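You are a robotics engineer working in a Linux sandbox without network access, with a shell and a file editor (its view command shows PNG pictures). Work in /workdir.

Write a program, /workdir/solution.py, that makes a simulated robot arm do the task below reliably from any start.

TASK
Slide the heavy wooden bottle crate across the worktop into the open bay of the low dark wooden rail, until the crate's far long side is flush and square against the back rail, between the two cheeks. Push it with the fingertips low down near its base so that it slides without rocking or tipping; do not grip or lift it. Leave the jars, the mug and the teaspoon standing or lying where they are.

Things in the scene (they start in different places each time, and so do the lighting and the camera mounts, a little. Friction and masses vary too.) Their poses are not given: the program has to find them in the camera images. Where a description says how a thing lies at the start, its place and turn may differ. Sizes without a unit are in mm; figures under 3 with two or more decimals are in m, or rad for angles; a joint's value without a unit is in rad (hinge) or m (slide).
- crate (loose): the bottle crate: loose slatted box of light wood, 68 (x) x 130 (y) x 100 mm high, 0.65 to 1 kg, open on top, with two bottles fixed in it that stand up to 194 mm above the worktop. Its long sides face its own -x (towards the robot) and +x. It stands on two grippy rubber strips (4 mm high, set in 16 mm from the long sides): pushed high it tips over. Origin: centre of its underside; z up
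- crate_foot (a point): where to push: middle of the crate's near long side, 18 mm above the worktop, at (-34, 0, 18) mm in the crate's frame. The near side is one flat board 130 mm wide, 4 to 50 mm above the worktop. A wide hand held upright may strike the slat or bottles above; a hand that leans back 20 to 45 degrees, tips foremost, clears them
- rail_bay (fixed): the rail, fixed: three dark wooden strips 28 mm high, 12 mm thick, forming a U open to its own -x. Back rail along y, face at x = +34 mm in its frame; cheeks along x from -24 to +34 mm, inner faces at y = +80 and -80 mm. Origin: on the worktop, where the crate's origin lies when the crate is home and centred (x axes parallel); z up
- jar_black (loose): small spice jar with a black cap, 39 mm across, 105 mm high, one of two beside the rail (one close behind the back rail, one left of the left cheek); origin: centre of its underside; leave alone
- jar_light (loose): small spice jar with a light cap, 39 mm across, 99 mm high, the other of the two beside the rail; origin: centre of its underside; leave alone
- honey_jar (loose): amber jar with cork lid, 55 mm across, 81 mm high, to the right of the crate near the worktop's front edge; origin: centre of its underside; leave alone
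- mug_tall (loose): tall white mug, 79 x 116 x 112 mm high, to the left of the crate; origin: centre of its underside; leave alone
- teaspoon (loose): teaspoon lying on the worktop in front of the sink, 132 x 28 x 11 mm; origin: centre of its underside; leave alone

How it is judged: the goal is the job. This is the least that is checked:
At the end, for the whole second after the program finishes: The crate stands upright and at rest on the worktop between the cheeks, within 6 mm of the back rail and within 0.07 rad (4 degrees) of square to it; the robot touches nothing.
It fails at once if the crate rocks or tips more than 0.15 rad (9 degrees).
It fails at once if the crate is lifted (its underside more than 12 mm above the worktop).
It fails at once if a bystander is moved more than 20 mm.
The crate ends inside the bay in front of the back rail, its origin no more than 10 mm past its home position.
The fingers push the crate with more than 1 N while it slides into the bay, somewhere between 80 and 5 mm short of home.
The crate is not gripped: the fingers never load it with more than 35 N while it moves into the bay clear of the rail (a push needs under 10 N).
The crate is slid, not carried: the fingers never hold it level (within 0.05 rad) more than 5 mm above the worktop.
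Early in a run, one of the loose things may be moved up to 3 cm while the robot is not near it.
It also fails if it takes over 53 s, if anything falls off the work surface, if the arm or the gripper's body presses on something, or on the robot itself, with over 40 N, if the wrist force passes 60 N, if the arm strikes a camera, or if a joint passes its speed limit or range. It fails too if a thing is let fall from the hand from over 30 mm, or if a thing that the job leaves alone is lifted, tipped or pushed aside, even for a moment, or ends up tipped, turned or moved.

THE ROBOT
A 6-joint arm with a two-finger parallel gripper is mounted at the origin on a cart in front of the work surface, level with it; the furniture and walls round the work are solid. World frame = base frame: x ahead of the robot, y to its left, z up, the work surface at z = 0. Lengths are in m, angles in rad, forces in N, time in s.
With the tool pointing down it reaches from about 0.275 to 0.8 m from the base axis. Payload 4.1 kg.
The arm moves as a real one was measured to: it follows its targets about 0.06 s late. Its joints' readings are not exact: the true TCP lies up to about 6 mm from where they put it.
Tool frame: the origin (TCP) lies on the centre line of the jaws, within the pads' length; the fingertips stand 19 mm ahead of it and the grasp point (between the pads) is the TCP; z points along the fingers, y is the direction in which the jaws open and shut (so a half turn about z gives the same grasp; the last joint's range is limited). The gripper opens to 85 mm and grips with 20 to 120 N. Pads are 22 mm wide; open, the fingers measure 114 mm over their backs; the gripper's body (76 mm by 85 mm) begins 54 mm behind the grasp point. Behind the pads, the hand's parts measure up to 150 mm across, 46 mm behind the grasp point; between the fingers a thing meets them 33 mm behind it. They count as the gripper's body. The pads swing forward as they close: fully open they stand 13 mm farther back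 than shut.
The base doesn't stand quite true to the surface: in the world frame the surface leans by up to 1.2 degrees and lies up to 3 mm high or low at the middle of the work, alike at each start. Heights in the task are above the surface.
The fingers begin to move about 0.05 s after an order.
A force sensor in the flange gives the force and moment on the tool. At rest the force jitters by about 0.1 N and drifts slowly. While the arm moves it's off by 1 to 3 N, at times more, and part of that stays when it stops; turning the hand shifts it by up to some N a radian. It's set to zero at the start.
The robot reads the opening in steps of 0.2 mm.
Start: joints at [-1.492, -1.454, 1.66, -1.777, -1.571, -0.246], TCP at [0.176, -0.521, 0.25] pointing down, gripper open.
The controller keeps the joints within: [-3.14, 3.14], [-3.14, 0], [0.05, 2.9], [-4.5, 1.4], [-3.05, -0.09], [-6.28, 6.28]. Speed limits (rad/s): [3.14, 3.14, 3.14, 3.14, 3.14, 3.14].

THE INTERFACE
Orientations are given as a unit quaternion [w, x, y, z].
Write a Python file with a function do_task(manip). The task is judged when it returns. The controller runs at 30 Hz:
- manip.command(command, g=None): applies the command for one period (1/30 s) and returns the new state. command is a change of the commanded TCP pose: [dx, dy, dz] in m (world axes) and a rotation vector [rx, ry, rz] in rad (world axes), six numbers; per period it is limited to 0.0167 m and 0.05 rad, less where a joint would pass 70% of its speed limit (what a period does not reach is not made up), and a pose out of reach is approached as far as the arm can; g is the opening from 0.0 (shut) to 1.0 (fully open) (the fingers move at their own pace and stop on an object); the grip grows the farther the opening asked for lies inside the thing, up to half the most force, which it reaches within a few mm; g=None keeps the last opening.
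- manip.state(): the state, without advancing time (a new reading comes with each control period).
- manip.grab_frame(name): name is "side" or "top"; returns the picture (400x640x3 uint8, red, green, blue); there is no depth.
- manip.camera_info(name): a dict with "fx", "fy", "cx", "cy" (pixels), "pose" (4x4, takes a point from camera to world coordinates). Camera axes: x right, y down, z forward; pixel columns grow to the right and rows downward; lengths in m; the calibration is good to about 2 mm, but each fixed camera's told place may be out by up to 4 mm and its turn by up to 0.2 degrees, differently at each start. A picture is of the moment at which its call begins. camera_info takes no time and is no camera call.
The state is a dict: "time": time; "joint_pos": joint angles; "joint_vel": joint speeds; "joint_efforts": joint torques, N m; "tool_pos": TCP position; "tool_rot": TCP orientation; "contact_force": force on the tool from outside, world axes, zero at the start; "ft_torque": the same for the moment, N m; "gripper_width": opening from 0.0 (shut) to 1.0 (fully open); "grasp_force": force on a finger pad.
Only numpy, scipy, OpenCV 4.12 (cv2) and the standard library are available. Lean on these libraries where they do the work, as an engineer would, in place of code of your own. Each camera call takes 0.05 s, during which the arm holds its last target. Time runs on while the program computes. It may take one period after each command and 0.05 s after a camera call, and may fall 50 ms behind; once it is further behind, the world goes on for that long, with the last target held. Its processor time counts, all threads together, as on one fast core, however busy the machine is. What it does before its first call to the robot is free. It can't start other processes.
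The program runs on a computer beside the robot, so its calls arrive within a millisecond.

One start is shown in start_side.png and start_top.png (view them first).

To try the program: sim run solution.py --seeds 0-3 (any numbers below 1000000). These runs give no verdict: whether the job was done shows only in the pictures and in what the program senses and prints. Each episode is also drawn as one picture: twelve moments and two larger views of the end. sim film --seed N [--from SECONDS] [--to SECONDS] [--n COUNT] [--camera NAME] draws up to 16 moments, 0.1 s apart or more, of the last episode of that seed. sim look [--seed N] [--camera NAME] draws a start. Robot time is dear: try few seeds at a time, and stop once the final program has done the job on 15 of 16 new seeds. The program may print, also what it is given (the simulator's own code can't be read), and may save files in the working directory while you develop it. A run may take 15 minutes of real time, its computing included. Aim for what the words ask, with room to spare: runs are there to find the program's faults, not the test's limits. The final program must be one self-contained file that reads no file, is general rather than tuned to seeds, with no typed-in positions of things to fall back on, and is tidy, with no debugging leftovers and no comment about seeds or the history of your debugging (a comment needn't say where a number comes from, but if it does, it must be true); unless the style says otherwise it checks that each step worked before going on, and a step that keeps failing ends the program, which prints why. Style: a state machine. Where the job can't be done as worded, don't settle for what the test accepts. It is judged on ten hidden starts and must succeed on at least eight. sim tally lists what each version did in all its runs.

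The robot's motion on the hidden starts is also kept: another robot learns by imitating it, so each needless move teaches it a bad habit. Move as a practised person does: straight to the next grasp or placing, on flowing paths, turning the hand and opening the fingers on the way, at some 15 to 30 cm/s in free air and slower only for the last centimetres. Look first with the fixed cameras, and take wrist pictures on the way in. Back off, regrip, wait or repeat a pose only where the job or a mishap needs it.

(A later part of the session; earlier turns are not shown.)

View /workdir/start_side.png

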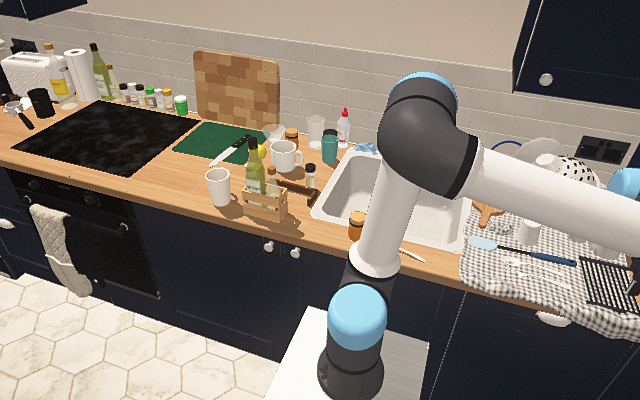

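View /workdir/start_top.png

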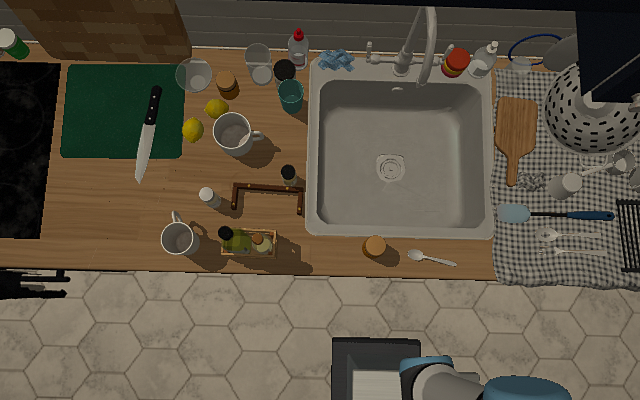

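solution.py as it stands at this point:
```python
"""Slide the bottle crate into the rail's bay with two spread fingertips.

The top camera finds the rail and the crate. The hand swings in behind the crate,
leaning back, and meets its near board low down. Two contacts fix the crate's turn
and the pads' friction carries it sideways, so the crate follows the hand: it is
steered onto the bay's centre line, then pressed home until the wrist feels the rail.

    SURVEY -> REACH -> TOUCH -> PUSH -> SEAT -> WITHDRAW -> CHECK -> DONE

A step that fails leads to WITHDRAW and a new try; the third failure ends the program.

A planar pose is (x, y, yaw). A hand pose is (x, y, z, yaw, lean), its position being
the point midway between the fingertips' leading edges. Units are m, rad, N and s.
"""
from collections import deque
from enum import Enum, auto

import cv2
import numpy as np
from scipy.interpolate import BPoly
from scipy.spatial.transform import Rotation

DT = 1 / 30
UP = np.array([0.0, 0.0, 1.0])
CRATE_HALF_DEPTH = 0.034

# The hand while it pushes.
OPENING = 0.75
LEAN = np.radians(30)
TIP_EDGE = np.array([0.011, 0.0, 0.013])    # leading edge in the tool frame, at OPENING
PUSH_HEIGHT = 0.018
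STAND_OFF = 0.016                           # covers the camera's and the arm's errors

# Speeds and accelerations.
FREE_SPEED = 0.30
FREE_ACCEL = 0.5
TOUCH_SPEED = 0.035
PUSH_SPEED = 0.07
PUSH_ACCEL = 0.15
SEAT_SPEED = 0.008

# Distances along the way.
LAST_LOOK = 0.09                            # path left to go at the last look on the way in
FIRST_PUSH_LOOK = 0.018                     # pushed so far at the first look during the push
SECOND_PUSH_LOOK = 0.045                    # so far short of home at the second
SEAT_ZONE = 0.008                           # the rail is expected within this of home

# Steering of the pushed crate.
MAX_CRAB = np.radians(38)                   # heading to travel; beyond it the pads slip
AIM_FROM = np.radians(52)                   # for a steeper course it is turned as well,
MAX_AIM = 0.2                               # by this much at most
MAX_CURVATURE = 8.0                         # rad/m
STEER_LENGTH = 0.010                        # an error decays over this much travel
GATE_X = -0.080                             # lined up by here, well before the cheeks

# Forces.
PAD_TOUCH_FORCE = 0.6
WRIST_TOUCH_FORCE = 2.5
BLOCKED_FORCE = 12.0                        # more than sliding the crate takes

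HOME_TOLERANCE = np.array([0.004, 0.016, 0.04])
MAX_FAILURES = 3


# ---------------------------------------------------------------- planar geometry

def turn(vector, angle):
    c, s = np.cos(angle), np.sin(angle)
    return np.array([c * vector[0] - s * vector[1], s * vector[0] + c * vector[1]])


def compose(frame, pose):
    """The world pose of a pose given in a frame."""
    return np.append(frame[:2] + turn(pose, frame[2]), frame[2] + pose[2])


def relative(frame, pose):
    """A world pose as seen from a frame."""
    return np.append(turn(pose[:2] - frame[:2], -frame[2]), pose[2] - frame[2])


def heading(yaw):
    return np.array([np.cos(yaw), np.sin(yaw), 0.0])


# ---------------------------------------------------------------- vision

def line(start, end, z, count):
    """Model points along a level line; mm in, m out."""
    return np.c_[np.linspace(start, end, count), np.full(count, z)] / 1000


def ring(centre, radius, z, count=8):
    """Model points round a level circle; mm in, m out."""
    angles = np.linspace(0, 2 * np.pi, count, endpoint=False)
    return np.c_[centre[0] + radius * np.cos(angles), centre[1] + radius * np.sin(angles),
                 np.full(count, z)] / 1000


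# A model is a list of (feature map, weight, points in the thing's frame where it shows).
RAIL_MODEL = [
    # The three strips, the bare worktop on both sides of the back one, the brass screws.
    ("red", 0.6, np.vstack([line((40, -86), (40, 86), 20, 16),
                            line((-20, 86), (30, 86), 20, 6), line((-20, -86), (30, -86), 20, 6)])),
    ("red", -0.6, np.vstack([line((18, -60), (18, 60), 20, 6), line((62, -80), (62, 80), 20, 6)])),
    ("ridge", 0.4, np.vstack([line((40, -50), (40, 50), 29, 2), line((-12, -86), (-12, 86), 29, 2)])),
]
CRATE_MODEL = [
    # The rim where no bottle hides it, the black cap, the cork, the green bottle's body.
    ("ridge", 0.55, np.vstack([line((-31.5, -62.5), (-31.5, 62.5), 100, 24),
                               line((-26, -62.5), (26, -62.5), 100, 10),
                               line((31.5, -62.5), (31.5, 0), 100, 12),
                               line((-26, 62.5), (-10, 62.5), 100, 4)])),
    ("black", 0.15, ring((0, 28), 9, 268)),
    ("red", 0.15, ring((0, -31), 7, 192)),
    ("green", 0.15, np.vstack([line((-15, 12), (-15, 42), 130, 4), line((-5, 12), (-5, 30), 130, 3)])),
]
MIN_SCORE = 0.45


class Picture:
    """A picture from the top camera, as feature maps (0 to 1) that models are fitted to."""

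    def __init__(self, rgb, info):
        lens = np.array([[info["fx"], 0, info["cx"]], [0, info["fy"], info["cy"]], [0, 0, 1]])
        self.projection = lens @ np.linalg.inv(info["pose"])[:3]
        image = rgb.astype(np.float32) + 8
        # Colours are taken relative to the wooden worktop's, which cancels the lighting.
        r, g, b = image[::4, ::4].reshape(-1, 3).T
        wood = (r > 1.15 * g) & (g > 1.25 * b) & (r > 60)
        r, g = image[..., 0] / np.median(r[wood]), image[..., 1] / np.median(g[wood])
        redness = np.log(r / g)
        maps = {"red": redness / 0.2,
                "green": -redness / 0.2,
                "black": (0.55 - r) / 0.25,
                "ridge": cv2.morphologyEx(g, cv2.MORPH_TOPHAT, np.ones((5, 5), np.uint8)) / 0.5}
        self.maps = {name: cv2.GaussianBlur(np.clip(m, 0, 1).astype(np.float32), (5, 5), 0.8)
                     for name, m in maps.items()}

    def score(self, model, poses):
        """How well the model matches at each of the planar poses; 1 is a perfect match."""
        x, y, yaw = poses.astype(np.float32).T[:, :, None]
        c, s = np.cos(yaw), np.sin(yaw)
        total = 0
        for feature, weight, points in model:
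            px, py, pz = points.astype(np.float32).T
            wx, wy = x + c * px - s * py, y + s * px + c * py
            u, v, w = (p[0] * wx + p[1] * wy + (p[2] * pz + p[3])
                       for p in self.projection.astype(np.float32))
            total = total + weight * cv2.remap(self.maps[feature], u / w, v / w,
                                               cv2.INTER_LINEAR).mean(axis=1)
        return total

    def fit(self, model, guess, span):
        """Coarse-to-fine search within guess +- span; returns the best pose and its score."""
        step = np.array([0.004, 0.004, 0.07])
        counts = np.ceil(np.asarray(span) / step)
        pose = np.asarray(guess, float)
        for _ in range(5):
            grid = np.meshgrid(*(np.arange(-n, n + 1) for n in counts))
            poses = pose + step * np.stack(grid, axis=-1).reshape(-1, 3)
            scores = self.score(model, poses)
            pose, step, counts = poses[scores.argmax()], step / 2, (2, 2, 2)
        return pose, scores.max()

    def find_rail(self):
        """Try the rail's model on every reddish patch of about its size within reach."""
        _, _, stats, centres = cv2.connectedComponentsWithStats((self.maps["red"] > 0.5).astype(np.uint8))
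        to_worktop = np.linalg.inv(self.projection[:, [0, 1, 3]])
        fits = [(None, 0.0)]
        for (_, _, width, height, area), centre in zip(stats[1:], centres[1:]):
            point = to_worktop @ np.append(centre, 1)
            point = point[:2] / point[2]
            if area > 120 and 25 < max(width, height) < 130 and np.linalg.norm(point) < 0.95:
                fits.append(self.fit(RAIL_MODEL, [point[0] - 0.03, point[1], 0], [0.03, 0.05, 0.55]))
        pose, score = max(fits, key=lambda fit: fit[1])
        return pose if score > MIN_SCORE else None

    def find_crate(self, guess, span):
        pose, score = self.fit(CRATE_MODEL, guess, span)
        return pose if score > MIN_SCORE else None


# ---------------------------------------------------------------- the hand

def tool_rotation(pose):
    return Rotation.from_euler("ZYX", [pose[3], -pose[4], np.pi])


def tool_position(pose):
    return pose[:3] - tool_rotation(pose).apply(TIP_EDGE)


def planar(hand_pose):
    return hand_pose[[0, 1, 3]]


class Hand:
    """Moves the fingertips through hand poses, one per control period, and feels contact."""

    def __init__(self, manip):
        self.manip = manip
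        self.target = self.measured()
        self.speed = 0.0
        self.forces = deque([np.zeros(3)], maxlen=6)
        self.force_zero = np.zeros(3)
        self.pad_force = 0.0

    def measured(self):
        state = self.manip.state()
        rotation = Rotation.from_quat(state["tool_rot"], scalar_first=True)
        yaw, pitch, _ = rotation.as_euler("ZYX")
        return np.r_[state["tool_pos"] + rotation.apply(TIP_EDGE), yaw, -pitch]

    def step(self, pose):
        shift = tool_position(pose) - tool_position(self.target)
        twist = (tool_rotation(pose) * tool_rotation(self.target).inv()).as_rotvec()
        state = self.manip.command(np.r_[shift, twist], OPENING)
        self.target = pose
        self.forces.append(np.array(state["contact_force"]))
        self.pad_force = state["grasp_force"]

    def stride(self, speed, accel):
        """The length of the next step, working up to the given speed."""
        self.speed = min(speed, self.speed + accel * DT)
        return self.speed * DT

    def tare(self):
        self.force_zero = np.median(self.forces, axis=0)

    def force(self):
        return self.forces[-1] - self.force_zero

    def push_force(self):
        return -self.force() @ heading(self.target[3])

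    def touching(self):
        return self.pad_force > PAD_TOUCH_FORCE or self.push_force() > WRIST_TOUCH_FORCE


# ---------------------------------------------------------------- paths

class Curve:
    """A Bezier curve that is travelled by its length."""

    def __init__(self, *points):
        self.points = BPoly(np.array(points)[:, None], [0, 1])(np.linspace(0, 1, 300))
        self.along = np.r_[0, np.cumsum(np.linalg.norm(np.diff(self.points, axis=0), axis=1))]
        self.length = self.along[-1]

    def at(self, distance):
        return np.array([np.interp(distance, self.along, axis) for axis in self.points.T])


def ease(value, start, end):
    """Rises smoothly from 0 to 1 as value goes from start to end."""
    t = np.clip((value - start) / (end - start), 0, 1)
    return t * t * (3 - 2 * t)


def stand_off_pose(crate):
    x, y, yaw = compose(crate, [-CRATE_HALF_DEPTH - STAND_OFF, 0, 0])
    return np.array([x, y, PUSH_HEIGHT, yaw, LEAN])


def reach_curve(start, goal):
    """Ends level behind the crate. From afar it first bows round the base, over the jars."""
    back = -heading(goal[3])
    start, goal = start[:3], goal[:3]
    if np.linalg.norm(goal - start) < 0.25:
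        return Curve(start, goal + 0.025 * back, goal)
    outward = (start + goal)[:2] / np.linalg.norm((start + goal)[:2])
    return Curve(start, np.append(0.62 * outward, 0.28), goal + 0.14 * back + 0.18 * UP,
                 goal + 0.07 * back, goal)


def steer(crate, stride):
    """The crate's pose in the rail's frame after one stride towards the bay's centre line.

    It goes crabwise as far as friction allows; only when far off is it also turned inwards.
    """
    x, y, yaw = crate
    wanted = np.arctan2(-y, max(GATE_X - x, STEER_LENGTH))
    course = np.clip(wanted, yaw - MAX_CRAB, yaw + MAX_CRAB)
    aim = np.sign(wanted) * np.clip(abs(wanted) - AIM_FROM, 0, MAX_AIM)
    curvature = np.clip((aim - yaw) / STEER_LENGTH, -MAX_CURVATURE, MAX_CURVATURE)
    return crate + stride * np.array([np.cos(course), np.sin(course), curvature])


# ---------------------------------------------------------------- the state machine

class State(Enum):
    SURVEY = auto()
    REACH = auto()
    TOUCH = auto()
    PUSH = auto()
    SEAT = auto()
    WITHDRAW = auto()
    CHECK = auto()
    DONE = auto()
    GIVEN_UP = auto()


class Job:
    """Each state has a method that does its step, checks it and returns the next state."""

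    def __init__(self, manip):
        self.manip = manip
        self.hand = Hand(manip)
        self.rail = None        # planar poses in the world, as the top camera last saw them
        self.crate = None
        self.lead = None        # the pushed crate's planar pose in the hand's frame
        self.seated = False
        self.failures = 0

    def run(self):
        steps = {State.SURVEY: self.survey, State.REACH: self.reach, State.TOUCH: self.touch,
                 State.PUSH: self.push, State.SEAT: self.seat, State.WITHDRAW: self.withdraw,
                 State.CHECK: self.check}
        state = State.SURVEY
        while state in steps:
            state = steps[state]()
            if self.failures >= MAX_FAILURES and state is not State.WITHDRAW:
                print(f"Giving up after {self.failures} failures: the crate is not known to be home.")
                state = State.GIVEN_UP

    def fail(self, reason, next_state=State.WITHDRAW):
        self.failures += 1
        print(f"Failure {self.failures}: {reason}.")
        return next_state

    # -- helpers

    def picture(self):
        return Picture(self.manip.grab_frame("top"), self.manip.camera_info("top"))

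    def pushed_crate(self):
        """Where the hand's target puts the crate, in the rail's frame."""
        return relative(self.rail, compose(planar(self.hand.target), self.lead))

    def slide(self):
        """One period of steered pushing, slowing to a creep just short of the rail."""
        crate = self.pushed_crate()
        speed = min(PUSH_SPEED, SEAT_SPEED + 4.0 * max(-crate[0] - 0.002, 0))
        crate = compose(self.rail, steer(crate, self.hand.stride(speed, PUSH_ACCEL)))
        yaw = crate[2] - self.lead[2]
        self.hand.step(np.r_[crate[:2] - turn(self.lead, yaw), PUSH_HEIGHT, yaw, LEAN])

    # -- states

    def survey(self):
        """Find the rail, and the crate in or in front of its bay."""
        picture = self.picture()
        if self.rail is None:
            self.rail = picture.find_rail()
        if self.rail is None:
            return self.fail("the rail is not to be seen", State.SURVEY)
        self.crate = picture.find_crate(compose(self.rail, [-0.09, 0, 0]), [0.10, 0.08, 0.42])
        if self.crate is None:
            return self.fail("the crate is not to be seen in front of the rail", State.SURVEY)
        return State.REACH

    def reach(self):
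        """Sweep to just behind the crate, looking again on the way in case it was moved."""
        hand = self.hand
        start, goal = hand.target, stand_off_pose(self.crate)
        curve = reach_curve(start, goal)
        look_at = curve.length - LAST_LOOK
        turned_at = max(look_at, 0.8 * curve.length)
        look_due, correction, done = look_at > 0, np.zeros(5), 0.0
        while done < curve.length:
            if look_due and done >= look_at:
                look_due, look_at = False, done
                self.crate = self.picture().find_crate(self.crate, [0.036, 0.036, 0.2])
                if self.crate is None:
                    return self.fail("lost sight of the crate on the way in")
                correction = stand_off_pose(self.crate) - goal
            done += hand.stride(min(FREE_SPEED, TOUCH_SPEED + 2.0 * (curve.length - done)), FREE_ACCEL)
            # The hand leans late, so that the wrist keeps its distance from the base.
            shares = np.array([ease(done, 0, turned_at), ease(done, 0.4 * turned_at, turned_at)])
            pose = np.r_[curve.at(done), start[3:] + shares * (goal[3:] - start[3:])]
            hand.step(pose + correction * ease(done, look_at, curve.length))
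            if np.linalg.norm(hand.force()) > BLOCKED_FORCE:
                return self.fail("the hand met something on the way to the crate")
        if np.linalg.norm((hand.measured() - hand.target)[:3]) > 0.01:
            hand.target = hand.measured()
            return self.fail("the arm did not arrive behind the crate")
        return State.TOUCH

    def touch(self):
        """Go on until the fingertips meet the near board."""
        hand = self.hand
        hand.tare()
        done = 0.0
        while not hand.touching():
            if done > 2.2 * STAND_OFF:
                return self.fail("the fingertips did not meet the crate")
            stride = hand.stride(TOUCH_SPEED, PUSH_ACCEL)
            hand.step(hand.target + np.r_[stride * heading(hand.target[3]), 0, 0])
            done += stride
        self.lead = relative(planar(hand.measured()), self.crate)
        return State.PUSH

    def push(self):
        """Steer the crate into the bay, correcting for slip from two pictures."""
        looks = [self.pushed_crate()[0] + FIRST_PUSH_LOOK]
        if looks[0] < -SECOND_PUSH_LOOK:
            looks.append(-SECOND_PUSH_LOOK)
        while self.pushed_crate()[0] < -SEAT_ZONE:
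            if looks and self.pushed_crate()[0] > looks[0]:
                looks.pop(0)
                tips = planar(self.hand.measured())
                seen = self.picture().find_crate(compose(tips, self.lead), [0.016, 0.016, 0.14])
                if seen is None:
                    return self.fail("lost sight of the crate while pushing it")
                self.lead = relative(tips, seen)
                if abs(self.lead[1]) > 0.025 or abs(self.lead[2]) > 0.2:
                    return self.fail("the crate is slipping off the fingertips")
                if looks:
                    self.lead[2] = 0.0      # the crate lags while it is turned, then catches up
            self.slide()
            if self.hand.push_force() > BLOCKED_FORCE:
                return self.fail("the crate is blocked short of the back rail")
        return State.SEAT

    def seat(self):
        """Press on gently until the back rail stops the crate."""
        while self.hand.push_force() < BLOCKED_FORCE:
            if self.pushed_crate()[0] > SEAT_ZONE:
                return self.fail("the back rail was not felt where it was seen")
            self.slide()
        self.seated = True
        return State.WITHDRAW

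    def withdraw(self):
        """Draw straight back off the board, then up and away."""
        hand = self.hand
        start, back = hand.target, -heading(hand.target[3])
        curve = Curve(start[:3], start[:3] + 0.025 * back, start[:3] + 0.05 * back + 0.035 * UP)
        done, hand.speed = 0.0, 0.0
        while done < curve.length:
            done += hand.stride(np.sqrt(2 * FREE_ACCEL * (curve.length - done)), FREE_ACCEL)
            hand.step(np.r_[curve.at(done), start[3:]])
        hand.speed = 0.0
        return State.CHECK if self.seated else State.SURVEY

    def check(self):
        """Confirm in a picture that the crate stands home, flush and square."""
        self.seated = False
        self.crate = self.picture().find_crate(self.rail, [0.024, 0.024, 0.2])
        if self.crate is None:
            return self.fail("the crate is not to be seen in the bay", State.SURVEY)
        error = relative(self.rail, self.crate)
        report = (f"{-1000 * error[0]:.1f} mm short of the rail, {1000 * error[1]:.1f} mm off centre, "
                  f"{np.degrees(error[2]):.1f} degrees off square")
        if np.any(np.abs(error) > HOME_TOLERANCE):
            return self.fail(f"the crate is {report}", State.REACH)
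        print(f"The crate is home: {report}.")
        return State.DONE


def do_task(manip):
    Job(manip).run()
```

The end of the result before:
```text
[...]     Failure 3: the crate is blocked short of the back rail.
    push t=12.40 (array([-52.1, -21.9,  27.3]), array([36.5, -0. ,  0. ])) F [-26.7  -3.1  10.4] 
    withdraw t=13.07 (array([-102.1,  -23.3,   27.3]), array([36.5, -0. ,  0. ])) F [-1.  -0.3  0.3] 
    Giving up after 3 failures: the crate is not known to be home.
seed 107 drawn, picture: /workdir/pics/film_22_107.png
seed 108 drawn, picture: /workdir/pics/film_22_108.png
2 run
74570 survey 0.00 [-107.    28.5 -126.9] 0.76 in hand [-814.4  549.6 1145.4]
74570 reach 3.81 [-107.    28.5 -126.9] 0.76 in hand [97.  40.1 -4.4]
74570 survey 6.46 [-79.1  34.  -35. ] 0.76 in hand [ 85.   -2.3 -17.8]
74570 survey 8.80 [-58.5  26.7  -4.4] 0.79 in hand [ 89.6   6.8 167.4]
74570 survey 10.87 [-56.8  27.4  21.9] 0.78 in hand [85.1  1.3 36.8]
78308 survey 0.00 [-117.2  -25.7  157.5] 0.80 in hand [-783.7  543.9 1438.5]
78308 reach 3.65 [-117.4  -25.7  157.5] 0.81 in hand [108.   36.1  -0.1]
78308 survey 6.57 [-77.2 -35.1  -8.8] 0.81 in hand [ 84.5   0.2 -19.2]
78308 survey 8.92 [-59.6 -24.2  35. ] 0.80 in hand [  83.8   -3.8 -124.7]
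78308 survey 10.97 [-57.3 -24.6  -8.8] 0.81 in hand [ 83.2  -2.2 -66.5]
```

```bash
cd /workdir; python3 - <<'E'
s=open('solution.py').read()
def rep(a,b):
    global s
    assert s.count(a)==1,a
    s=s.replace(a,b)
rep('''CRATE_HALF_DEPTH = 0.034
''','''
# The crate's footprint and the corners of the cheeks' free ends, in their own frames.
CRATE_HALF = np.array([0.034, 0.065])
CHEEK_TIPS = np.array([[-0.024, y, 0.0] for y in (-0.092, -0.080, 0.080, 0.092)])
''')
rep("-CRATE_HALF_DEPTH - STAND_OFF","-CRATE_HALF[0] - STAND_OFF")
rep('''    return crate + stride * np.array([np.cos(course), np.sin(course), curvature])
''','''    return crate + stride * np.array([np.cos(course), np.sin(course), curvature])


def cheek_gap(crate):
    """From the crate, given in the rail's frame, to the nearer cheek; negative if they overlap."""
    beyond = np.abs([relative(crate, tip)[:2] for tip in CHEEK_TIPS]) - CRATE_HALF
    return beyond.max(axis=1).min()


def clears_cheeks(crate):
    """Whether steering takes the crate into the bay, to within the camera's accuracy."""
    while crate[0] < -SEAT_ZONE:
        crate = steer(crate, 0.002)
        if cheek_gap(crate) < -0.002:
            return False
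    return True
''')
rep('''        """One period of steered pushing, slowing to a creep just short of the rail."""
        crate = self.pushed_crate()
        speed = min(PUSH_SPEED, SEAT_SPEED + 4.0 * max(-crate[0] - 0.002, 0))
''','''        """One period of steered pushing, slowing to a creep close to any part of the rail."""
        crate = self.pushed_crate()
        gap = min(-crate[0] - 0.002, cheek_gap(crate))
        speed = min(PUSH_SPEED, SEAT_SPEED + 4.0 * max(gap, 0))
''')
rep('''            return self.fail("the crate is not to be seen in front of the rail", State.SURVEY)
''','''            return self.fail("the crate is not to be seen in front of the rail", State.SURVEY)
        if not clears_cheeks(relative(self.rail, self.crate)):
            print("Giving up: the crate stands too close before a cheek to be steered past it.")
            return State.GIVEN_UP
''')
rep('''                correction = stand_off_pose(self.crate) - goal
''','''                if not clears_cheeks(relative(self.rail, self.crate)):
                    return self.fail("the crate has been moved in front of a cheek")
                correction = stand_off_pose(self.crate) - goal
''')
rep('''        report = (f"{-1000 * error[0]:.1f} mm short of the rail, {1000 * error[1]:.1f} mm off centre, "
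                  f"{np.degrees(error[2]):.1f} degrees off square")
''','''        report = (f"depth {1000 * error[0]:+.1f} mm, side {1000 * error[1]:+.1f} mm, "
                  f"turn {np.degrees(error[2]):+.1f} degrees")
''')
rep('''f"the crate is {report}", State.REACH''','''f"the crate is not home ({report})", State.REACH''')
rep('''f"The crate is home: {report}."''','''f"The crate is home ({report})."''')
open('solution.py','w').write(s)
E
sed -i 's/<-.078/<-.082/; s/.0004\*sg/.0001*sg/' fault.txt; cat solution.py fault.txt harness.txt > dev.py; sim run dev.py --seeds 107-108; python3 -c "
import solution as S,numpy as np,time
t=time.process_time();print(S.clears_cheeks(np.array([-.12,.03,.2])),S.clears_cheeks(np.array([-.079,.034,-.03])),time.process_time()-t)"
```

```text
seed 107: ran (12.44 s, 0.11 s of it while the program computed)
  peaks (forces smoothed over 0.04 s; joint_speed as a share of its limit): {'wrist_N': 16.82, 'joint_speed': 0.31}
  printed:
    key 74570
    survey t=0.11  F [0. 0. 0.] [-107.    28.7 -122.5]
    reach t=4.76  F [1.1 2.8 0.6] [-107.    28.7 -122.5]
    touch t=5.16 (array([-105.4,   28.5, -122.6]), array([37.6, -0. , -0.1])) F [-1.6  0.1  1. ] 
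    push t=5.69 (array([-81.4,  30.1, -23.5]), array([37.6, -0. , -0.1])) F [-3.8 -0.4  1.3] 
    withdraw t=6.36 (array([-131.4,   31.3,  -23.5]), array([37.6, -0. , -0.1])) F [-1.3  0.8  1.6] 
    survey t=6.46 (array([-131.4,   31.3,  -23.5]), array([37.6, -0. , -0.1])) F [-1.3  0.8  1.6] [-83.   28.6 -39.4]
    reach t=7.26 (array([-95.4,  29.1, -39.5]), array([37.6, -0. , -0.1])) F [-0.4  0.7  0.4] [-83.   28.6 -39.4]
    touch t=7.69 (array([-81.2,  28.4, -39.7]), array([36.6, -0.1, -0.3])) F [-4.8  1.4  1.1] 
    push t=9.59 (array([-7.5,  0. , -0.5]), array([ 36.2,   0.7, -21.9])) F [-2.7 -0.7 -0.9] 
    seat t=10.43 (array([ 2.2,  0. , -0.2]), array([ 36.2,   0.7, -21.9])) F [-16.3  -4.4   6.3] 
    withdraw t=11.09 (array([-47.8,  -1.1,  -0.2]), array([ 36.2,   0.7, -21.9])) F [-0.6 -0.3  0.9] 
    The crate is home (depth +0.5 mm, side -0.5 mm, turn +0.3 degrees).
    check t=11.14 (array([-47.8,  -1.1,  -0.2]), array([ 36.2,   0.7, -21.9])) F [-0.6 -0.3  0.9] 
seed 108: ran (12.7 s, 0.07 s of it while the program computed)
  peaks (forces smoothed over 0.04 s; joint_speed as a share of its limit): {'wrist_N': 16.44, 'joint_speed': 0.36}
  printed:
    key 78308
    survey t=0.12  F [0. 0. 0.] [-117.2  -25.8  157.5]
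    reach t=4.57  F [-0.6 -0.7 -0.9] [-117.2  -25.8  157.5]
    touch t=5.07 (array([-115.4,  -25.6,  157.4]), array([34.3, -0.1, -0.1])) F [-5.3 -0.1  1.8] 
    push t=5.83 (array([-80.9, -27.9,  13. ]), array([34.3, -0.1, -0.1])) F [-4.2  0.1  2.3] 
    withdraw t=6.50 (array([-130.9,  -28.5,   13. ]), array([34.3, -0.1, -0.1])) F [0.2 0.2 0.5] 
    survey t=6.55 (array([-130.9,  -28.5,   13. ]), array([34.3, -0.1, -0.1])) F [0.2 0.2 0.5] [-79.7 -27.9 -13.1]
    reach t=7.35 (array([-95.5, -27.7, -13.2]), array([34.3, -0.1, -0.1])) F [0.4 0.6 0.3] [-79.7 -27.9 -13.1]
    touch t=7.78 (array([-78. , -27.9, -13.2]), array([36.6, -0. , -0.1])) F [-5.2 -0.2  1. ] 
    push t=9.85 (array([-7.2, -0. , -0.3]), array([ 36.1,  -1.7, -26.3])) F [-4.5 -0.7  2. ] 
    seat t=10.68 (array([ 2.3, -0. , -0.1]), array([ 36.1,  -1.7, -26.3])) F [-15.1  -1.1   7.8] 
    withdraw t=11.35 (array([-47.7,  -1.3,  -0.1]), array([ 36.1,  -1.7, -26.3])) F [-0.1 -0.7  0.6] 
    The crate is home (depth +0.3 mm, side +0.2 mm, turn -0.5 degrees).
    check t=11.40 (array([-47.7,  -1.3,  -0.1]), array([ 36.1,  -1.7, -26.3])) F [-0.1 -0.7  0.6] 
seed 107 drawn, picture: /workdir/pics/film_24_107.png
seed 108 drawn, picture: /workdir/pics/film_24_108.png
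2 run
True True 0.03435599300000014
```

```bash
cd /workdir; python3 - <<'E'
s=open('solution.py').read()
def rep(a,b):
    global s
    assert s.count(a)==1,a
    s=s.replace(a,b)
rep("[[-0.024, y, 0.0] for y","[[-0.024, y] for y")
rep("np.abs([relative(crate, tip)[:2] for tip in CHEEK_TIPS]) - CRATE_HALF","np.abs(turn((CHEEK_TIPS - crate[:2]).T, -crate[2]).T) - CRATE_HALF")
rep("into the bay, to within the camera's accuracy.","into the bay without its meeting a cheek.")
rep("cheek_gap(crate) < -0.002","cheek_gap(crate) < 0")
open('solution.py','w').write(s)
E
python3 -c "
import solution as S,numpy as np,time
t=time.process_time();print([S.clears_cheeks(np.array(q)) for q in([-.12,.03,.2],[-.079,.034,-.03],[-.0797,-.028,-.013],[-.09,-.032,-.22],[-.03,0,0],[0,0,0])],time.process_time()-t)"; cat solution.py; sim run solution.py --seeds 5000-5003
```

```text
[True, False, True, True, True, True] 0.020834114999999986
"""Slide the bottle crate into the rail's bay with two spread fingertips.

The top camera finds the rail and the crate. The hand swings in behind the crate,
leaning back, and meets its near board low down. Two contacts fix the crate's turn
and the pads' friction carries it sideways, so the crate follows the hand: it is
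steered onto the bay's centre line, then pressed home until the wrist feels the rail.

    SURVEY -> REACH -> TOUCH -> PUSH -> SEAT -> WITHDRAW -> CHECK -> DONE

A step that fails leads to WITHDRAW and a new try; the third failure ends the program.

A planar pose is (x, y, yaw). A hand pose is (x, y, z, yaw, lean), its position being
the point midway between the fingertips' leading edges. Units are m, rad, N and s.
"""
from collections import deque
from enum import Enum, auto

import cv2
import numpy as np
from scipy.interpolate import BPoly
from scipy.spatial.transform import Rotation

DT = 1 / 30
UP = np.array([0.0, 0.0, 1.0])

# The crate's footprint and the corners of the cheeks' free ends, in their own frames.
CRATE_HALF = np.array([0.034, 0.065])
CHEEK_TIPS = np.array([[-0.024, y] for y in (-0.092, -0.080, 0.080, 0.092)])

# The hand while it pushes.
OPENING = 0.75
LEAN = np.radians(30)
TIP_EDGE = np.array([0.011, 0.0, 0.013])    # leading edge in the tool frame, at OPENING
PUSH_HEIGHT = 0.018
STAND_OFF = 0.016                           # covers the camera's and the arm's errors

# Speeds and accelerations.
FREE_SPEED = 0.30
FREE_ACCEL = 0.5
TOUCH_SPEED = 0.035
PUSH_SPEED = 0.07
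PUSH_ACCEL = 0.15
SEAT_SPEED = 0.008

# Distances along the way.
LAST_LOOK = 0.09                            # path left to go at the last look on the way in
FIRST_PUSH_LOOK = 0.018                     # pushed so far at the first look during the push
SECOND_PUSH_LOOK = 0.045                    # so far short of home at the second
SEAT_ZONE = 0.008                           # the rail is expected within this of home

# Steering of the pushed crate.
MAX_CRAB = np.radians(38)                   # heading to travel; beyond it the pads slip
AIM_FROM = np.radians(52)                   # for a steeper course it is turned as well,
MAX_AIM = 0.2                               # by this much at most
MAX_CURVATURE = 8.0                         # rad/m
STEER_LENGTH = 0.010                        # an error decays over this much travel
GATE_X = -0.080                             # lined up by here, well before the cheeks

# Forces.
PAD_TOUCH_FORCE = 0.6
WRIST_TOUCH_FORCE = 2.5
BLOCKED_FORCE = 12.0                        # more than sliding the crate takes

HOME_TOLERANCE = np.array([0.004, 0.016, 0.04])
MAX_FAILURES = 3


# ---------------------------------------------------------------- planar geometry

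def turn(vector, angle):
    c, s = np.cos(angle), np.sin(angle)
    return np.array([c * vector[0] - s * vector[1], s * vector[0] + c * vector[1]])


def compose(frame, pose):
    """The world pose of a pose given in a frame."""
    return np.append(frame[:2] + turn(pose, frame[2]), frame[2] + pose[2])


def relative(frame, pose):
    """A world pose as seen from a frame."""
    return np.append(turn(pose[:2] - frame[:2], -frame[2]), pose[2] - frame[2])


def heading(yaw):
    return np.array([np.cos(yaw), np.sin(yaw), 0.0])


# ---------------------------------------------------------------- vision

def line(start, end, z, count):
    """Model points along a level line; mm in, m out."""
    return np.c_[np.linspace(start, end, count), np.full(count, z)] / 1000


def ring(centre, radius, z, count=8):
    """Model points round a level circle; mm in, m out."""
    angles = np.linspace(0, 2 * np.pi, count, endpoint=False)
    return np.c_[centre[0] + radius * np.cos(angles), centre[1] + radius * np.sin(angles),
                 np.full(count, z)] / 1000


# A model is a list of (feature map, weight, points in the thing's frame where it shows).
RAIL_MODEL = [
    # The three strips, the bare worktop on both sides of the back one, the brass screws.
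    ("red", 0.6, np.vstack([line((40, -86), (40, 86), 20, 16),
                            line((-20, 86), (30, 86), 20, 6), line((-20, -86), (30, -86), 20, 6)])),
    ("red", -0.6, np.vstack([line((18, -60), (18, 60), 20, 6), line((62, -80), (62, 80), 20, 6)])),
    ("ridge", 0.4, np.vstack([line((40, -50), (40, 50), 29, 2), line((-12, -86), (-12, 86), 29, 2)])),
]
CRATE_MODEL = [
    # The rim where no bottle hides it, the black cap, the cork, the green bottle's body.
    ("ridge", 0.55, np.vstack([line((-31.5, -62.5), (-31.5, 62.5), 100, 24),
                               line((-26, -62.5), (26, -62.5), 100, 10),
                               line((31.5, -62.5), (31.5, 0), 100, 12),
                               line((-26, 62.5), (-10, 62.5), 100, 4)])),
    ("black", 0.15, ring((0, 28), 9, 268)),
    ("red", 0.15, ring((0, -31), 7, 192)),
    ("green", 0.15, np.vstack([line((-15, 12), (-15, 42), 130, 4), line((-5, 12), (-5, 30), 130, 3)])),
]
MIN_SCORE = 0.45


class Picture:
    """A picture from the top camera, as feature maps (0 to 1) that models are fitted to."""

    def __init__(self, rgb, info):
        lens = np.array([[info["fx"], 0, info["cx"]], [0, info["fy"], info["cy"]], [0, 0, 1]])
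        self.projection = lens @ np.linalg.inv(info["pose"])[:3]
        image = rgb.astype(np.float32) + 8
        # Colours are taken relative to the wooden worktop's, which cancels the lighting.
        r, g, b = image[::4, ::4].reshape(-1, 3).T
        wood = (r > 1.15 * g) & (g > 1.25 * b) & (r > 60)
        r, g = image[..., 0] / np.median(r[wood]), image[..., 1] / np.median(g[wood])
        redness = np.log(r / g)
        maps = {"red": redness / 0.2,
                "green": -redness / 0.2,
                "black": (0.55 - r) / 0.25,
                "ridge": cv2.morphologyEx(g, cv2.MORPH_TOPHAT, np.ones((5, 5), np.uint8)) / 0.5}
        self.maps = {name: cv2.GaussianBlur(np.clip(m, 0, 1).astype(np.float32), (5, 5), 0.8)
                     for name, m in maps.items()}

    def score(self, model, poses):
        """How well the model matches at each of the planar poses; 1 is a perfect match."""
        x, y, yaw = poses.astype(np.float32).T[:, :, None]
        c, s = np.cos(yaw), np.sin(yaw)
        total = 0
        for feature, weight, points in model:
            px, py, pz = points.astype(np.float32).T
            wx, wy = x + c * px - s * py, y + s * px + c * py
            u, v, w = (p[0] * wx + p[1] * wy + (p[2] * pz + p[3])
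                       for p in self.projection.astype(np.float32))
            total = total + weight * cv2.remap(self.maps[feature], u / w, v / w,
                                               cv2.INTER_LINEAR).mean(axis=1)
        return total

    def fit(self, model, guess, span):
        """Coarse-to-fine search within guess +- span; returns the best pose and its score."""
        step = np.array([0.004, 0.004, 0.07])
        counts = np.ceil(np.asarray(span) / step)
        pose = np.asarray(guess, float)
        for _ in range(5):
            grid = np.meshgrid(*(np.arange(-n, n + 1) for n in counts))
            poses = pose + step * np.stack(grid, axis=-1).reshape(-1, 3)
            scores = self.score(model, poses)
            pose, step, counts = poses[scores.argmax()], step / 2, (2, 2, 2)
        return pose, scores.max()

    def find_rail(self):
        """Try the rail's model on every reddish patch of about its size within reach."""
        _, _, stats, centres = cv2.connectedComponentsWithStats((self.maps["red"] > 0.5).astype(np.uint8))
        to_worktop = np.linalg.inv(self.projection[:, [0, 1, 3]])
        fits = [(None, 0.0)]
        for (_, _, width, height, area), centre in zip(stats[1:], centres[1:]):
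            point = to_worktop @ np.append(centre, 1)
            point = point[:2] / point[2]
            if area > 120 and 25 < max(width, height) < 130 and np.linalg.norm(point) < 0.95:
                fits.append(self.fit(RAIL_MODEL, [point[0] - 0.03, point[1], 0], [0.03, 0.05, 0.55]))
        pose, score = max(fits, key=lambda fit: fit[1])
        return pose if score > MIN_SCORE else None

    def find_crate(self, guess, span):
        pose, score = self.fit(CRATE_MODEL, guess, span)
        return pose if score > MIN_SCORE else None


# ---------------------------------------------------------------- the hand

def tool_rotation(pose):
    return Rotation.from_euler("ZYX", [pose[3], -pose[4], np.pi])


def tool_position(pose):
    return pose[:3] - tool_rotation(pose).apply(TIP_EDGE)


def planar(hand_pose):
    return hand_pose[[0, 1, 3]]


class Hand:
    """Moves the fingertips through hand poses, one per control period, and feels contact."""

    def __init__(self, manip):
        self.manip = manip
        self.target = self.measured()
        self.speed = 0.0
        self.forces = deque([np.zeros(3)], maxlen=6)
        self.force_zero = np.zeros(3)
        self.pad_force = 0.0

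    def measured(self):
        state = self.manip.state()
        rotation = Rotation.from_quat(state["tool_rot"], scalar_first=True)
        yaw, pitch, _ = rotation.as_euler("ZYX")
        return np.r_[state["tool_pos"] + rotation.apply(TIP_EDGE), yaw, -pitch]

    def step(self, pose):
        shift = tool_position(pose) - tool_position(self.target)
        twist = (tool_rotation(pose) * tool_rotation(self.target).inv()).as_rotvec()
        state = self.manip.command(np.r_[shift, twist], OPENING)
        self.target = pose
        self.forces.append(np.array(state["contact_force"]))
        self.pad_force = state["grasp_force"]

    def stride(self, speed, accel):
        """The length of the next step, working up to the given speed."""
        self.speed = min(speed, self.speed + accel * DT)
        return self.speed * DT

    def tare(self):
        self.force_zero = np.median(self.forces, axis=0)

    def force(self):
        return self.forces[-1] - self.force_zero

    def push_force(self):
        return -self.force() @ heading(self.target[3])

    def touching(self):
        return self.pad_force > PAD_TOUCH_FORCE or self.push_force() > WRIST_TOUCH_FORCE


# ---------------------------------------------------------------- paths

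class Curve:
    """A Bezier curve that is travelled by its length."""

    def __init__(self, *points):
        self.points = BPoly(np.array(points)[:, None], [0, 1])(np.linspace(0, 1, 300))
        self.along = np.r_[0, np.cumsum(np.linalg.norm(np.diff(self.points, axis=0), axis=1))]
        self.length = self.along[-1]

    def at(self, distance):
        return np.array([np.interp(distance, self.along, axis) for axis in self.points.T])


def ease(value, start, end):
    """Rises smoothly from 0 to 1 as value goes from start to end."""
    t = np.clip((value - start) / (end - start), 0, 1)
    return t * t * (3 - 2 * t)


def stand_off_pose(crate):
    x, y, yaw = compose(crate, [-CRATE_HALF[0] - STAND_OFF, 0, 0])
    return np.array([x, y, PUSH_HEIGHT, yaw, LEAN])


def reach_curve(start, goal):
    """Ends level behind the crate. From afar it first bows round the base, over the jars."""
    back = -heading(goal[3])
    start, goal = start[:3], goal[:3]
    if np.linalg.norm(goal - start) < 0.25:
        return Curve(start, goal + 0.025 * back, goal)
    outward = (start + goal)[:2] / np.linalg.norm((start + goal)[:2])
    return Curve(start, np.append(0.62 * outward, 0.28), goal + 0.14 * back + 0.18 * UP,
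                 goal + 0.07 * back, goal)


def steer(crate, stride):
    """The crate's pose in the rail's frame after one stride towards the bay's centre line.

    It goes crabwise as far as friction allows; only when far off is it also turned inwards.
    """
    x, y, yaw = crate
    wanted = np.arctan2(-y, max(GATE_X - x, STEER_LENGTH))
    course = np.clip(wanted, yaw - MAX_CRAB, yaw + MAX_CRAB)
    aim = np.sign(wanted) * np.clip(abs(wanted) - AIM_FROM, 0, MAX_AIM)
    curvature = np.clip((aim - yaw) / STEER_LENGTH, -MAX_CURVATURE, MAX_CURVATURE)
    return crate + stride * np.array([np.cos(course), np.sin(course), curvature])


def cheek_gap(crate):
    """From the crate, given in the rail's frame, to the nearer cheek; negative if they overlap."""
    beyond = np.abs(turn((CHEEK_TIPS - crate[:2]).T, -crate[2]).T) - CRATE_HALF
    return beyond.max(axis=1).min()


def clears_cheeks(crate):
    """Whether steering takes the crate into the bay without its meeting a cheek."""
    while crate[0] < -SEAT_ZONE:
        crate = steer(crate, 0.002)
        if cheek_gap(crate) < 0:
            return False
    return True


# ---------------------------------------------------------------- the state machine

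class State(Enum):
    SURVEY = auto()
    REACH = auto()
    TOUCH = auto()
    PUSH = auto()
    SEAT = auto()
    WITHDRAW = auto()
    CHECK = auto()
    DONE = auto()
    GIVEN_UP = auto()


class Job:
    """Each state has a method that does its step, checks it and returns the next state."""

    def __init__(self, manip):
        self.manip = manip
        self.hand = Hand(manip)
        self.rail = None        # planar poses in the world, as the top camera last saw them
        self.crate = None
        self.lead = None        # the pushed crate's planar pose in the hand's frame
        self.seated = False
        self.failures = 0

    def run(self):
        steps = {State.SURVEY: self.survey, State.REACH: self.reach, State.TOUCH: self.touch,
                 State.PUSH: self.push, State.SEAT: self.seat, State.WITHDRAW: self.withdraw,
                 State.CHECK: self.check}
        state = State.SURVEY
        while state in steps:
            state = steps[state]()
            if self.failures >= MAX_FAILURES and state is not State.WITHDRAW:
                print(f"Giving up after {self.failures} failures: the crate is not known to be home.")
                state = State.GIVEN_UP

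    def fail(self, reason, next_state=State.WITHDRAW):
        self.failures += 1
        print(f"Failure {self.failures}: {reason}.")
        return next_state

    # -- helpers

    def picture(self):
        return Picture(self.manip.grab_frame("top"), self.manip.camera_info("top"))

    def pushed_crate(self):
        """Where the hand's target puts the crate, in the rail's frame."""
        return relative(self.rail, compose(planar(self.hand.target), self.lead))

    def slide(self):
        """One period of steered pushing, slowing to a creep close to any part of the rail."""
        crate = self.pushed_crate()
        gap = min(-crate[0] - 0.002, cheek_gap(crate))
        speed = min(PUSH_SPEED, SEAT_SPEED + 4.0 * max(gap, 0))
        crate = compose(self.rail, steer(crate, self.hand.stride(speed, PUSH_ACCEL)))
        yaw = crate[2] - self.lead[2]
        self.hand.step(np.r_[crate[:2] - turn(self.lead, yaw), PUSH_HEIGHT, yaw, LEAN])

    # -- states

    def survey(self):
        """Find the rail, and the crate in or in front of its bay."""
        picture = self.picture()
        if self.rail is None:
            self.rail = picture.find_rail()
        if self.rail is None:
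            return self.fail("the rail is not to be seen", State.SURVEY)
        self.crate = picture.find_crate(compose(self.rail, [-0.09, 0, 0]), [0.10, 0.08, 0.42])
        if self.crate is None:
            return self.fail("the crate is not to be seen in front of the rail", State.SURVEY)
        if not clears_cheeks(relative(self.rail, self.crate)):
            print("Giving up: the crate stands too close before a cheek to be steered past it.")
            return State.GIVEN_UP
        return State.REACH

    def reach(self):
        """Sweep to just behind the crate, looking again on the way in case it was moved."""
        hand = self.hand
        start, goal = hand.target, stand_off_pose(self.crate)
        curve = reach_curve(start, goal)
        look_at = curve.length - LAST_LOOK
        turned_at = max(look_at, 0.8 * curve.length)
        look_due, correction, done = look_at > 0, np.zeros(5), 0.0
        while done < curve.length:
            if look_due and done >= look_at:
                look_due, look_at = False, done
                self.crate = self.picture().find_crate(self.crate, [0.036, 0.036, 0.2])
                if self.crate is None:
                    return self.fail("lost sight of the crate on the way in")
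                if not clears_cheeks(relative(self.rail, self.crate)):
                    return self.fail("the crate has been moved in front of a cheek")
                correction = stand_off_pose(self.crate) - goal
            done += hand.stride(min(FREE_SPEED, TOUCH_SPEED + 2.0 * (curve.length - done)), FREE_ACCEL)
            # The hand leans late, so that the wrist keeps its distance from the base.
            shares = np.array([ease(done, 0, turned_at), ease(done, 0.4 * turned_at, turned_at)])
            pose = np.r_[curve.at(done), start[3:] + shares * (goal[3:] - start[3:])]
            hand.step(pose + correction * ease(done, look_at, curve.length))
            if np.linalg.norm(hand.force()) > BLOCKED_FORCE:
                return self.fail("the hand met something on the way to the crate")
        if np.linalg.norm((hand.measured() - hand.target)[:3]) > 0.01:
            hand.target = hand.measured()
            return self.fail("the arm did not arrive behind the crate")
        return State.TOUCH

    def touch(self):
        """Go on until the fingertips meet the near board."""
        hand = self.hand
        hand.tare()
        done = 0.0
        while not hand.touching():
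            if done > 2.2 * STAND_OFF:
                return self.fail("the fingertips did not meet the crate")
            stride = hand.stride(TOUCH_SPEED, PUSH_ACCEL)
            hand.step(hand.target + np.r_[stride * heading(hand.target[3]), 0, 0])
            done += stride
        self.lead = relative(planar(hand.measured()), self.crate)
        return State.PUSH

    def push(self):
        """Steer the crate into the bay, correcting for slip from two pictures."""
        looks = [self.pushed_crate()[0] + FIRST_PUSH_LOOK]
        if looks[0] < -SECOND_PUSH_LOOK:
            looks.append(-SECOND_PUSH_LOOK)
        while self.pushed_crate()[0] < -SEAT_ZONE:
            if looks and self.pushed_crate()[0] > looks[0]:
                looks.pop(0)
                tips = planar(self.hand.measured())
                seen = self.picture().find_crate(compose(tips, self.lead), [0.016, 0.016, 0.14])
                if seen is None:
                    return self.fail("lost sight of the crate while pushing it")
                self.lead = relative(tips, seen)
                if abs(self.lead[1]) > 0.025 or abs(self.lead[2]) > 0.2:
                    return self.fail("the crate is slipping off the fingertips")
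                if looks:
                    self.lead[2] = 0.0      # the crate lags while it is turned, then catches up
            self.slide()
            if self.hand.push_force() > BLOCKED_FORCE:
                return self.fail("the crate is blocked short of the back rail")
        return State.SEAT

    def seat(self):
        """Press on gently until the back rail stops the crate."""
        while self.hand.push_force() < BLOCKED_FORCE:
            if self.pushed_crate()[0] > SEAT_ZONE:
                return self.fail("the back rail was not felt where it was seen")
            self.slide()
        self.seated = True
        return State.WITHDRAW

    def withdraw(self):
        """Draw straight back off the board, then up and away."""
        hand = self.hand
        start, back = hand.target, -heading(hand.target[3])
        curve = Curve(start[:3], start[:3] + 0.025 * back, start[:3] + 0.05 * back + 0.035 * UP)
        done, hand.speed = 0.0, 0.0
        while done < curve.length:
            done += hand.stride(np.sqrt(2 * FREE_ACCEL * (curve.length - done)), FREE_ACCEL)
            hand.step(np.r_[curve.at(done), start[3:]])
        hand.speed = 0.0
        return State.CHECK if self.seated else State.SURVEY

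    def check(self):
        """Confirm in a picture that the crate stands home, flush and square."""
        self.seated = False
        self.crate = self.picture().find_crate(self.rail, [0.024, 0.024, 0.2])
        if self.crate is None:
            return self.fail("the crate is not to be seen in the bay", State.SURVEY)
        error = relative(self.rail, self.crate)
        report = (f"depth {1000 * error[0]:+.1f} mm, side {1000 * error[1]:+.1f} mm, "
                  f"turn {np.degrees(error[2]):+.1f} degrees")
        if np.any(np.abs(error) > HOME_TOLERANCE):
            return self.fail(f"the crate is not home ({report})", State.REACH)
        print(f"The crate is home ({report}).")
        return State.DONE


def do_task(manip):
    Job(manip).run()
seed 5000: ran (9.76 s, 0.07 s of it while the program computed)
  peaks (forces smoothed over 0.04 s; joint_speed as a share of its limit): {'wrist_N': 13.15, 'joint_speed': 0.3}
  printed:
    The crate is home (depth +0.3 mm, side -0.5 mm, turn -0.3 degrees).
seed 5001: ran (9.53 s, 0.08 s of it while the program computed)
  peaks (forces smoothed over 0.04 s; joint_speed as a share of its limit): {'wrist_N': 14.94, 'joint_speed': 0.31}
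  printed:
    The crate is home (depth +1.0 mm, side -0.1 mm, turn -0.3 degrees).
seed 5002: ran (9.62 s, 0.07 s of it while the program computed)
  peaks (forces smoothed over 0.04 s; joint_speed as a share of its limit): {'wrist_N': 16.19, 'joint_speed': 0.29}
  printed:
    The crate is home (depth +0.0 mm, side -0.5 mm, turn +0.3 degrees).
seed 5003: ran (9.62 s, 0.07 s of it while the program computed)
  peaks (forces smoothed over 0.04 s; joint_speed as a share of its limit): {'wrist_N': 14.67, 'joint_speed': 0.31}
  printed:
    The crate is home (depth +0.7 mm, side -0.8 mm, turn +0.3 degrees).
seed 5000 drawn, picture: /workdir/pics/film_28_5000.png
seed 5001 drawn, picture: /workdir/pics/film_28_5001.png
seed 5002 drawn, picture: /workdir/pics/film_28_5002.png
seed 5003 drawn, picture: /workdir/pics/film_28_5003.png
4 run
```

```bash
cd /workdir; sim run solution.py --seeds 5004-5009 | grep -v drawn; sim run solution.py --seeds 5010-5015 | grep -v drawn; python3 - <<'E'
import cv2,glob,numpy as np
T=[]
for s in range(5000,5016):
    im=cv2.imread(glob.glob(f'pics/film_*_{s}.png')[0])[675:,:600]
    t=cv2.resize(im[140:330,100:480],None,fx=1.3,fy=1.3,interpolation=cv2.INTER_CUBIC);cv2.putText(t,str(s),(400,20),0,.6,(0,0,255),2);T.append(t)
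cv2.imwrite('z.png',np.vstack([np.hstack(T[j:j+4]) for j in range(0,16,4)]))
E
sim tally
```

View /workdir/z.png

```text
seed 5004: ran (9.79 s, 0.11 s of it while the program computed)
  peaks (forces smoothed over 0.04 s; joint_speed as a share of its limit): {'wrist_N': 13.99, 'joint_speed': 0.34}
  printed:
    The crate is home (depth -0.2 mm, side +0.5 mm, turn +0.0 degrees).
seed 5005: ran (9.4 s, 0.08 s of it while the program computed)
  peaks (forces smoothed over 0.04 s; joint_speed as a share of its limit): {'wrist_N': 14.01, 'joint_speed': 0.34}
  printed:
    The crate is home (depth +0.0 mm, side +0.0 mm, turn -0.3 degrees).
seed 5006: ran (9.79 s, 0.11 s of it while the program computed)
  peaks (forces smoothed over 0.04 s; joint_speed as a share of its limit): {'wrist_N': 13.72, 'joint_speed': 0.29}
  printed:
    The crate is home (depth +0.9 mm, side -1.1 mm, turn +0.0 degrees).
seed 5007: ran (9.66 s, 0.07 s of it while the program computed)
  peaks (forces smoothed over 0.04 s; joint_speed as a share of its limit): {'wrist_N': 15.11, 'joint_speed': 0.3}
  printed:
    The crate is home (depth +0.0 mm, side -0.5 mm, turn +0.0 degrees).
seed 5008: ran (9.72 s)
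  peaks (forces smoothed over 0.04 s; joint_speed as a share of its limit): {'wrist_N': 18.65, 'joint_speed': 0.34}
  printed:
    The crate is home (depth +0.6 mm, side +0.4 mm, turn -0.3 degrees).
seed 5009: ran (9.57 s, 0.08 s of it while the program computed)
  peaks (forces smoothed over 0.04 s; joint_speed as a share of its limit): {'wrist_N': 14.18, 'joint_speed': 0.34}
  printed:
    The crate is home (depth +1.2 mm, side -0.0 mm, turn -0.3 degrees).
6 run
seed 5010: ran (9.66 s, 0.07 s of it while the program computed)
  peaks (forces smoothed over 0.04 s; joint_speed as a share of its limit): {'wrist_N': 14.61, 'joint_speed': 0.4}
  printed:
    The crate is home (depth +0.5 mm, side +0.6 mm, turn +0.3 degrees).
seed 5011: ran (9.25 s, 0.07 s of it while the program computed)
  peaks (forces smoothed over 0.04 s; joint_speed as a share of its limit): {'wrist_N': 14.56, 'joint_speed': 0.3}
  printed:
    The crate is home (depth +0.2 mm, side +0.3 mm, turn -0.0 degrees).
seed 5012: ran (9.69 s, 0.07 s of it while the program computed)
  peaks (forces smoothed over 0.04 s; joint_speed as a share of its limit): {'wrist_N': 13.07, 'joint_speed': 0.29}
  printed:
    The crate is home (depth +0.5 mm, side -0.3 mm, turn -0.5 degrees).
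seed 5013: ran (9.82 s, 0.1 s of it while the program computed)
  peaks (forces smoothed over 0.04 s; joint_speed as a share of its limit): {'wrist_N': 13.32, 'joint_speed': 0.3}
  printed:
    The crate is home (depth +0.8 mm, side -0.5 mm, turn -0.5 degrees).
seed 5014: ran (9.61 s, 0.09 s of it while the program computed)
  peaks (forces smoothed over 0.04 s; joint_speed as a share of its limit): {'wrist_N': 14.75, 'joint_speed': 0.3}
  printed:
    The crate is home (depth -0.5 mm, side -0.2 mm, turn -0.3 degrees).
seed 5015: ran (9.73 s, 0.08 s of it while the program computed)
  peaks (forces smoothed over 0.04 s; joint_speed as a share of its limit): {'wrist_N': 14.93, 'joint_speed': 0.29}
  printed:
    The crate is home (depth +0.7 mm, side -0.5 mm, turn +0.0 degrees).
6 run
version 1, cap.py: 8 runs, on seeds 0-7; peak wrist force 0 N, highest fall 0 mm, largest shift of a thing to be left alone 0 mm
version 2, dev.py: 3 runs, on seeds 2-4; peak wrist force 11 N, highest fall 0 mm, largest shift of a thing to be left alone 0 mm
version 3, dev.py: 3 runs, on seeds 115,126,131; peak wrist force 13 N, highest fall 0 mm, largest shift of a thing to be left alone 0 mm
version 4, dev.py: 4 runs, on seeds 106-107,119,125; peak wrist force 18 N, highest fall 0 mm, largest shift of a thing to be left alone 0 mm
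version 5, dev.py: 2 runs, on seeds 118-119; peak wrist force 18 N, highest fall 0 mm, largest shift of a thing to be left alone 0 mm
version 6, dev.py: 2 runs, on seeds 107-108; peak wrist force 48 N, highest fall 0 mm, largest shift of a thing to be left alone 0 mm
version 7, dev.py: 2 runs, on seeds 107-108; peak wrist force 17 N, highest fall 0 mm, largest shift of a thing to be left alone 0 mm
version 8, solution.py as it stands: 16 runs, on seeds 5000-5015; peak wrist force 19 N, highest fall 0 mm, largest shift of a thing to be left alone 0 mm
```

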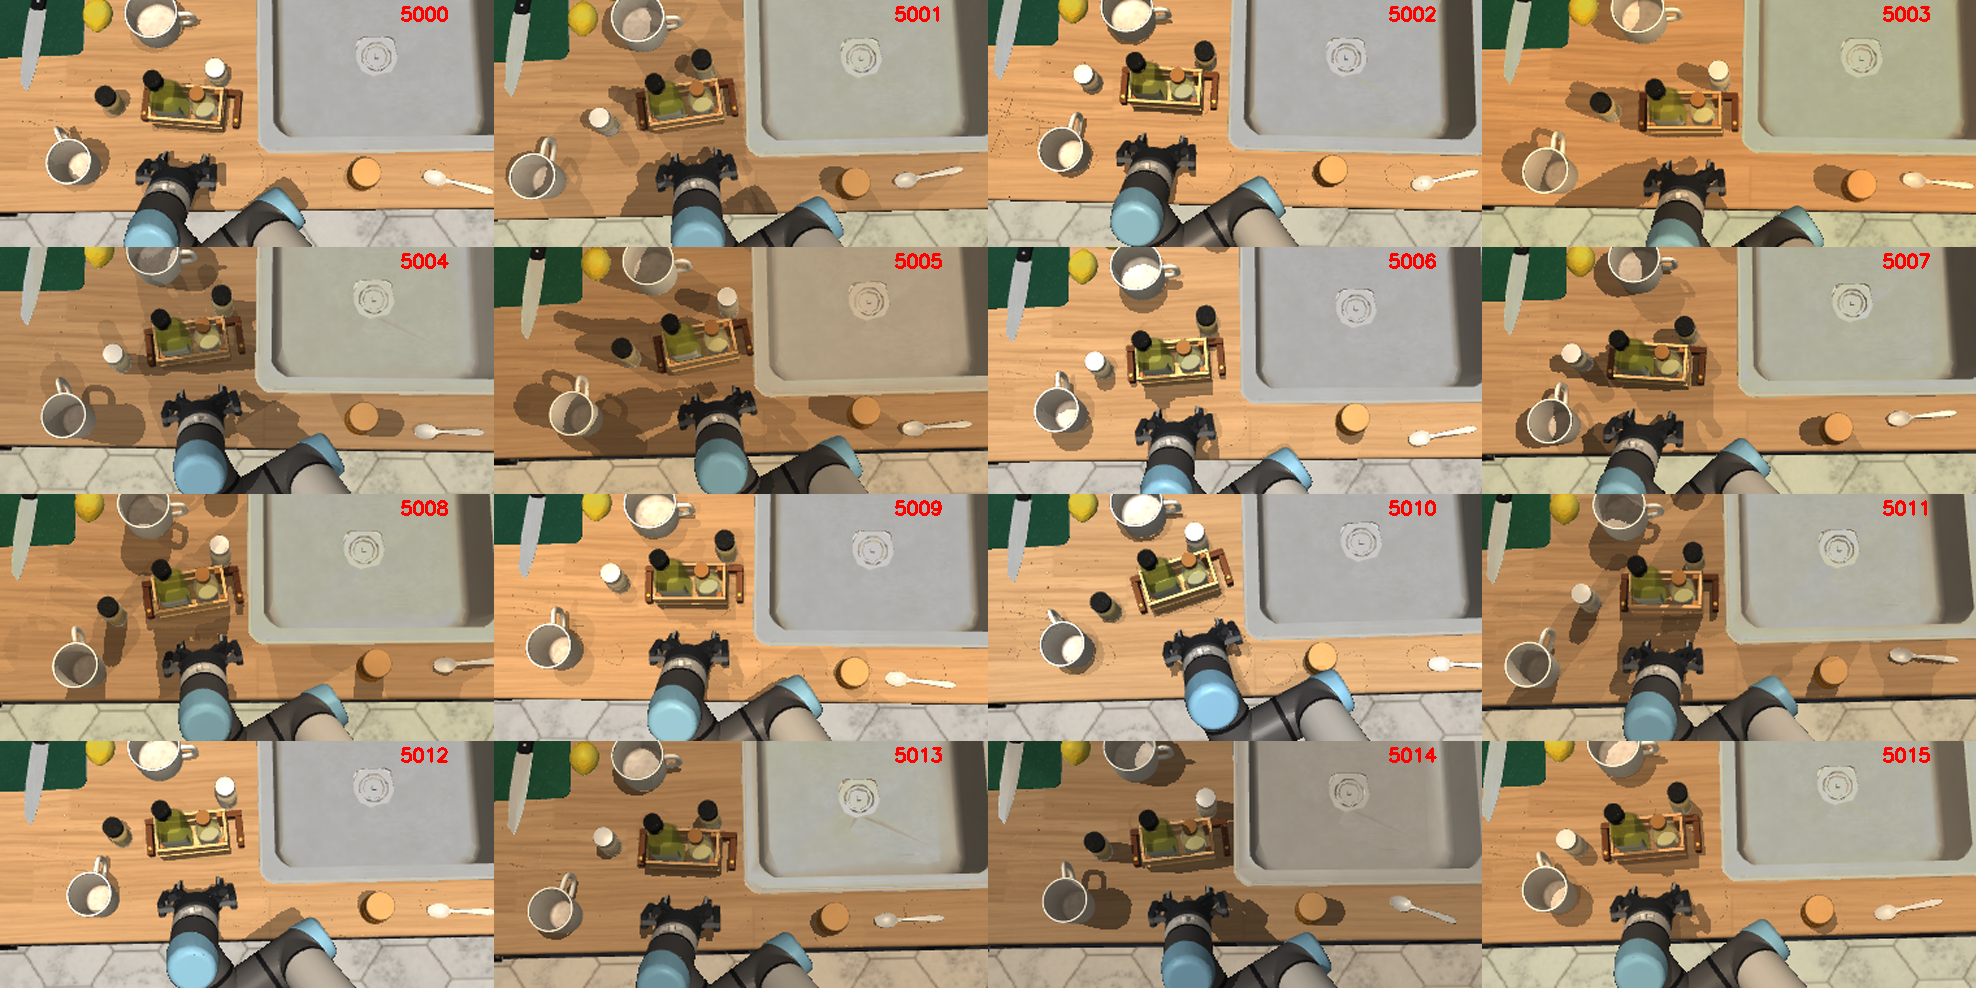

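```bash
cd /workdir; mkdir -p dev_files; for f in *; do case $f in solution.py|start_side.png|start_top.png|pics|dev_files) ;; *) mv "$f" dev_files/;; esac; done; ls; sim tally | tail -1
```

```text
dev_files
pics
solution.py
start_side.png
start_top.png
version 8, solution.py as it stands: 16 runs, on seeds 5000-5015; peak wrist force 19 N, highest fall 0 mm, largest shift of a thing to be left alone 0 mm
```

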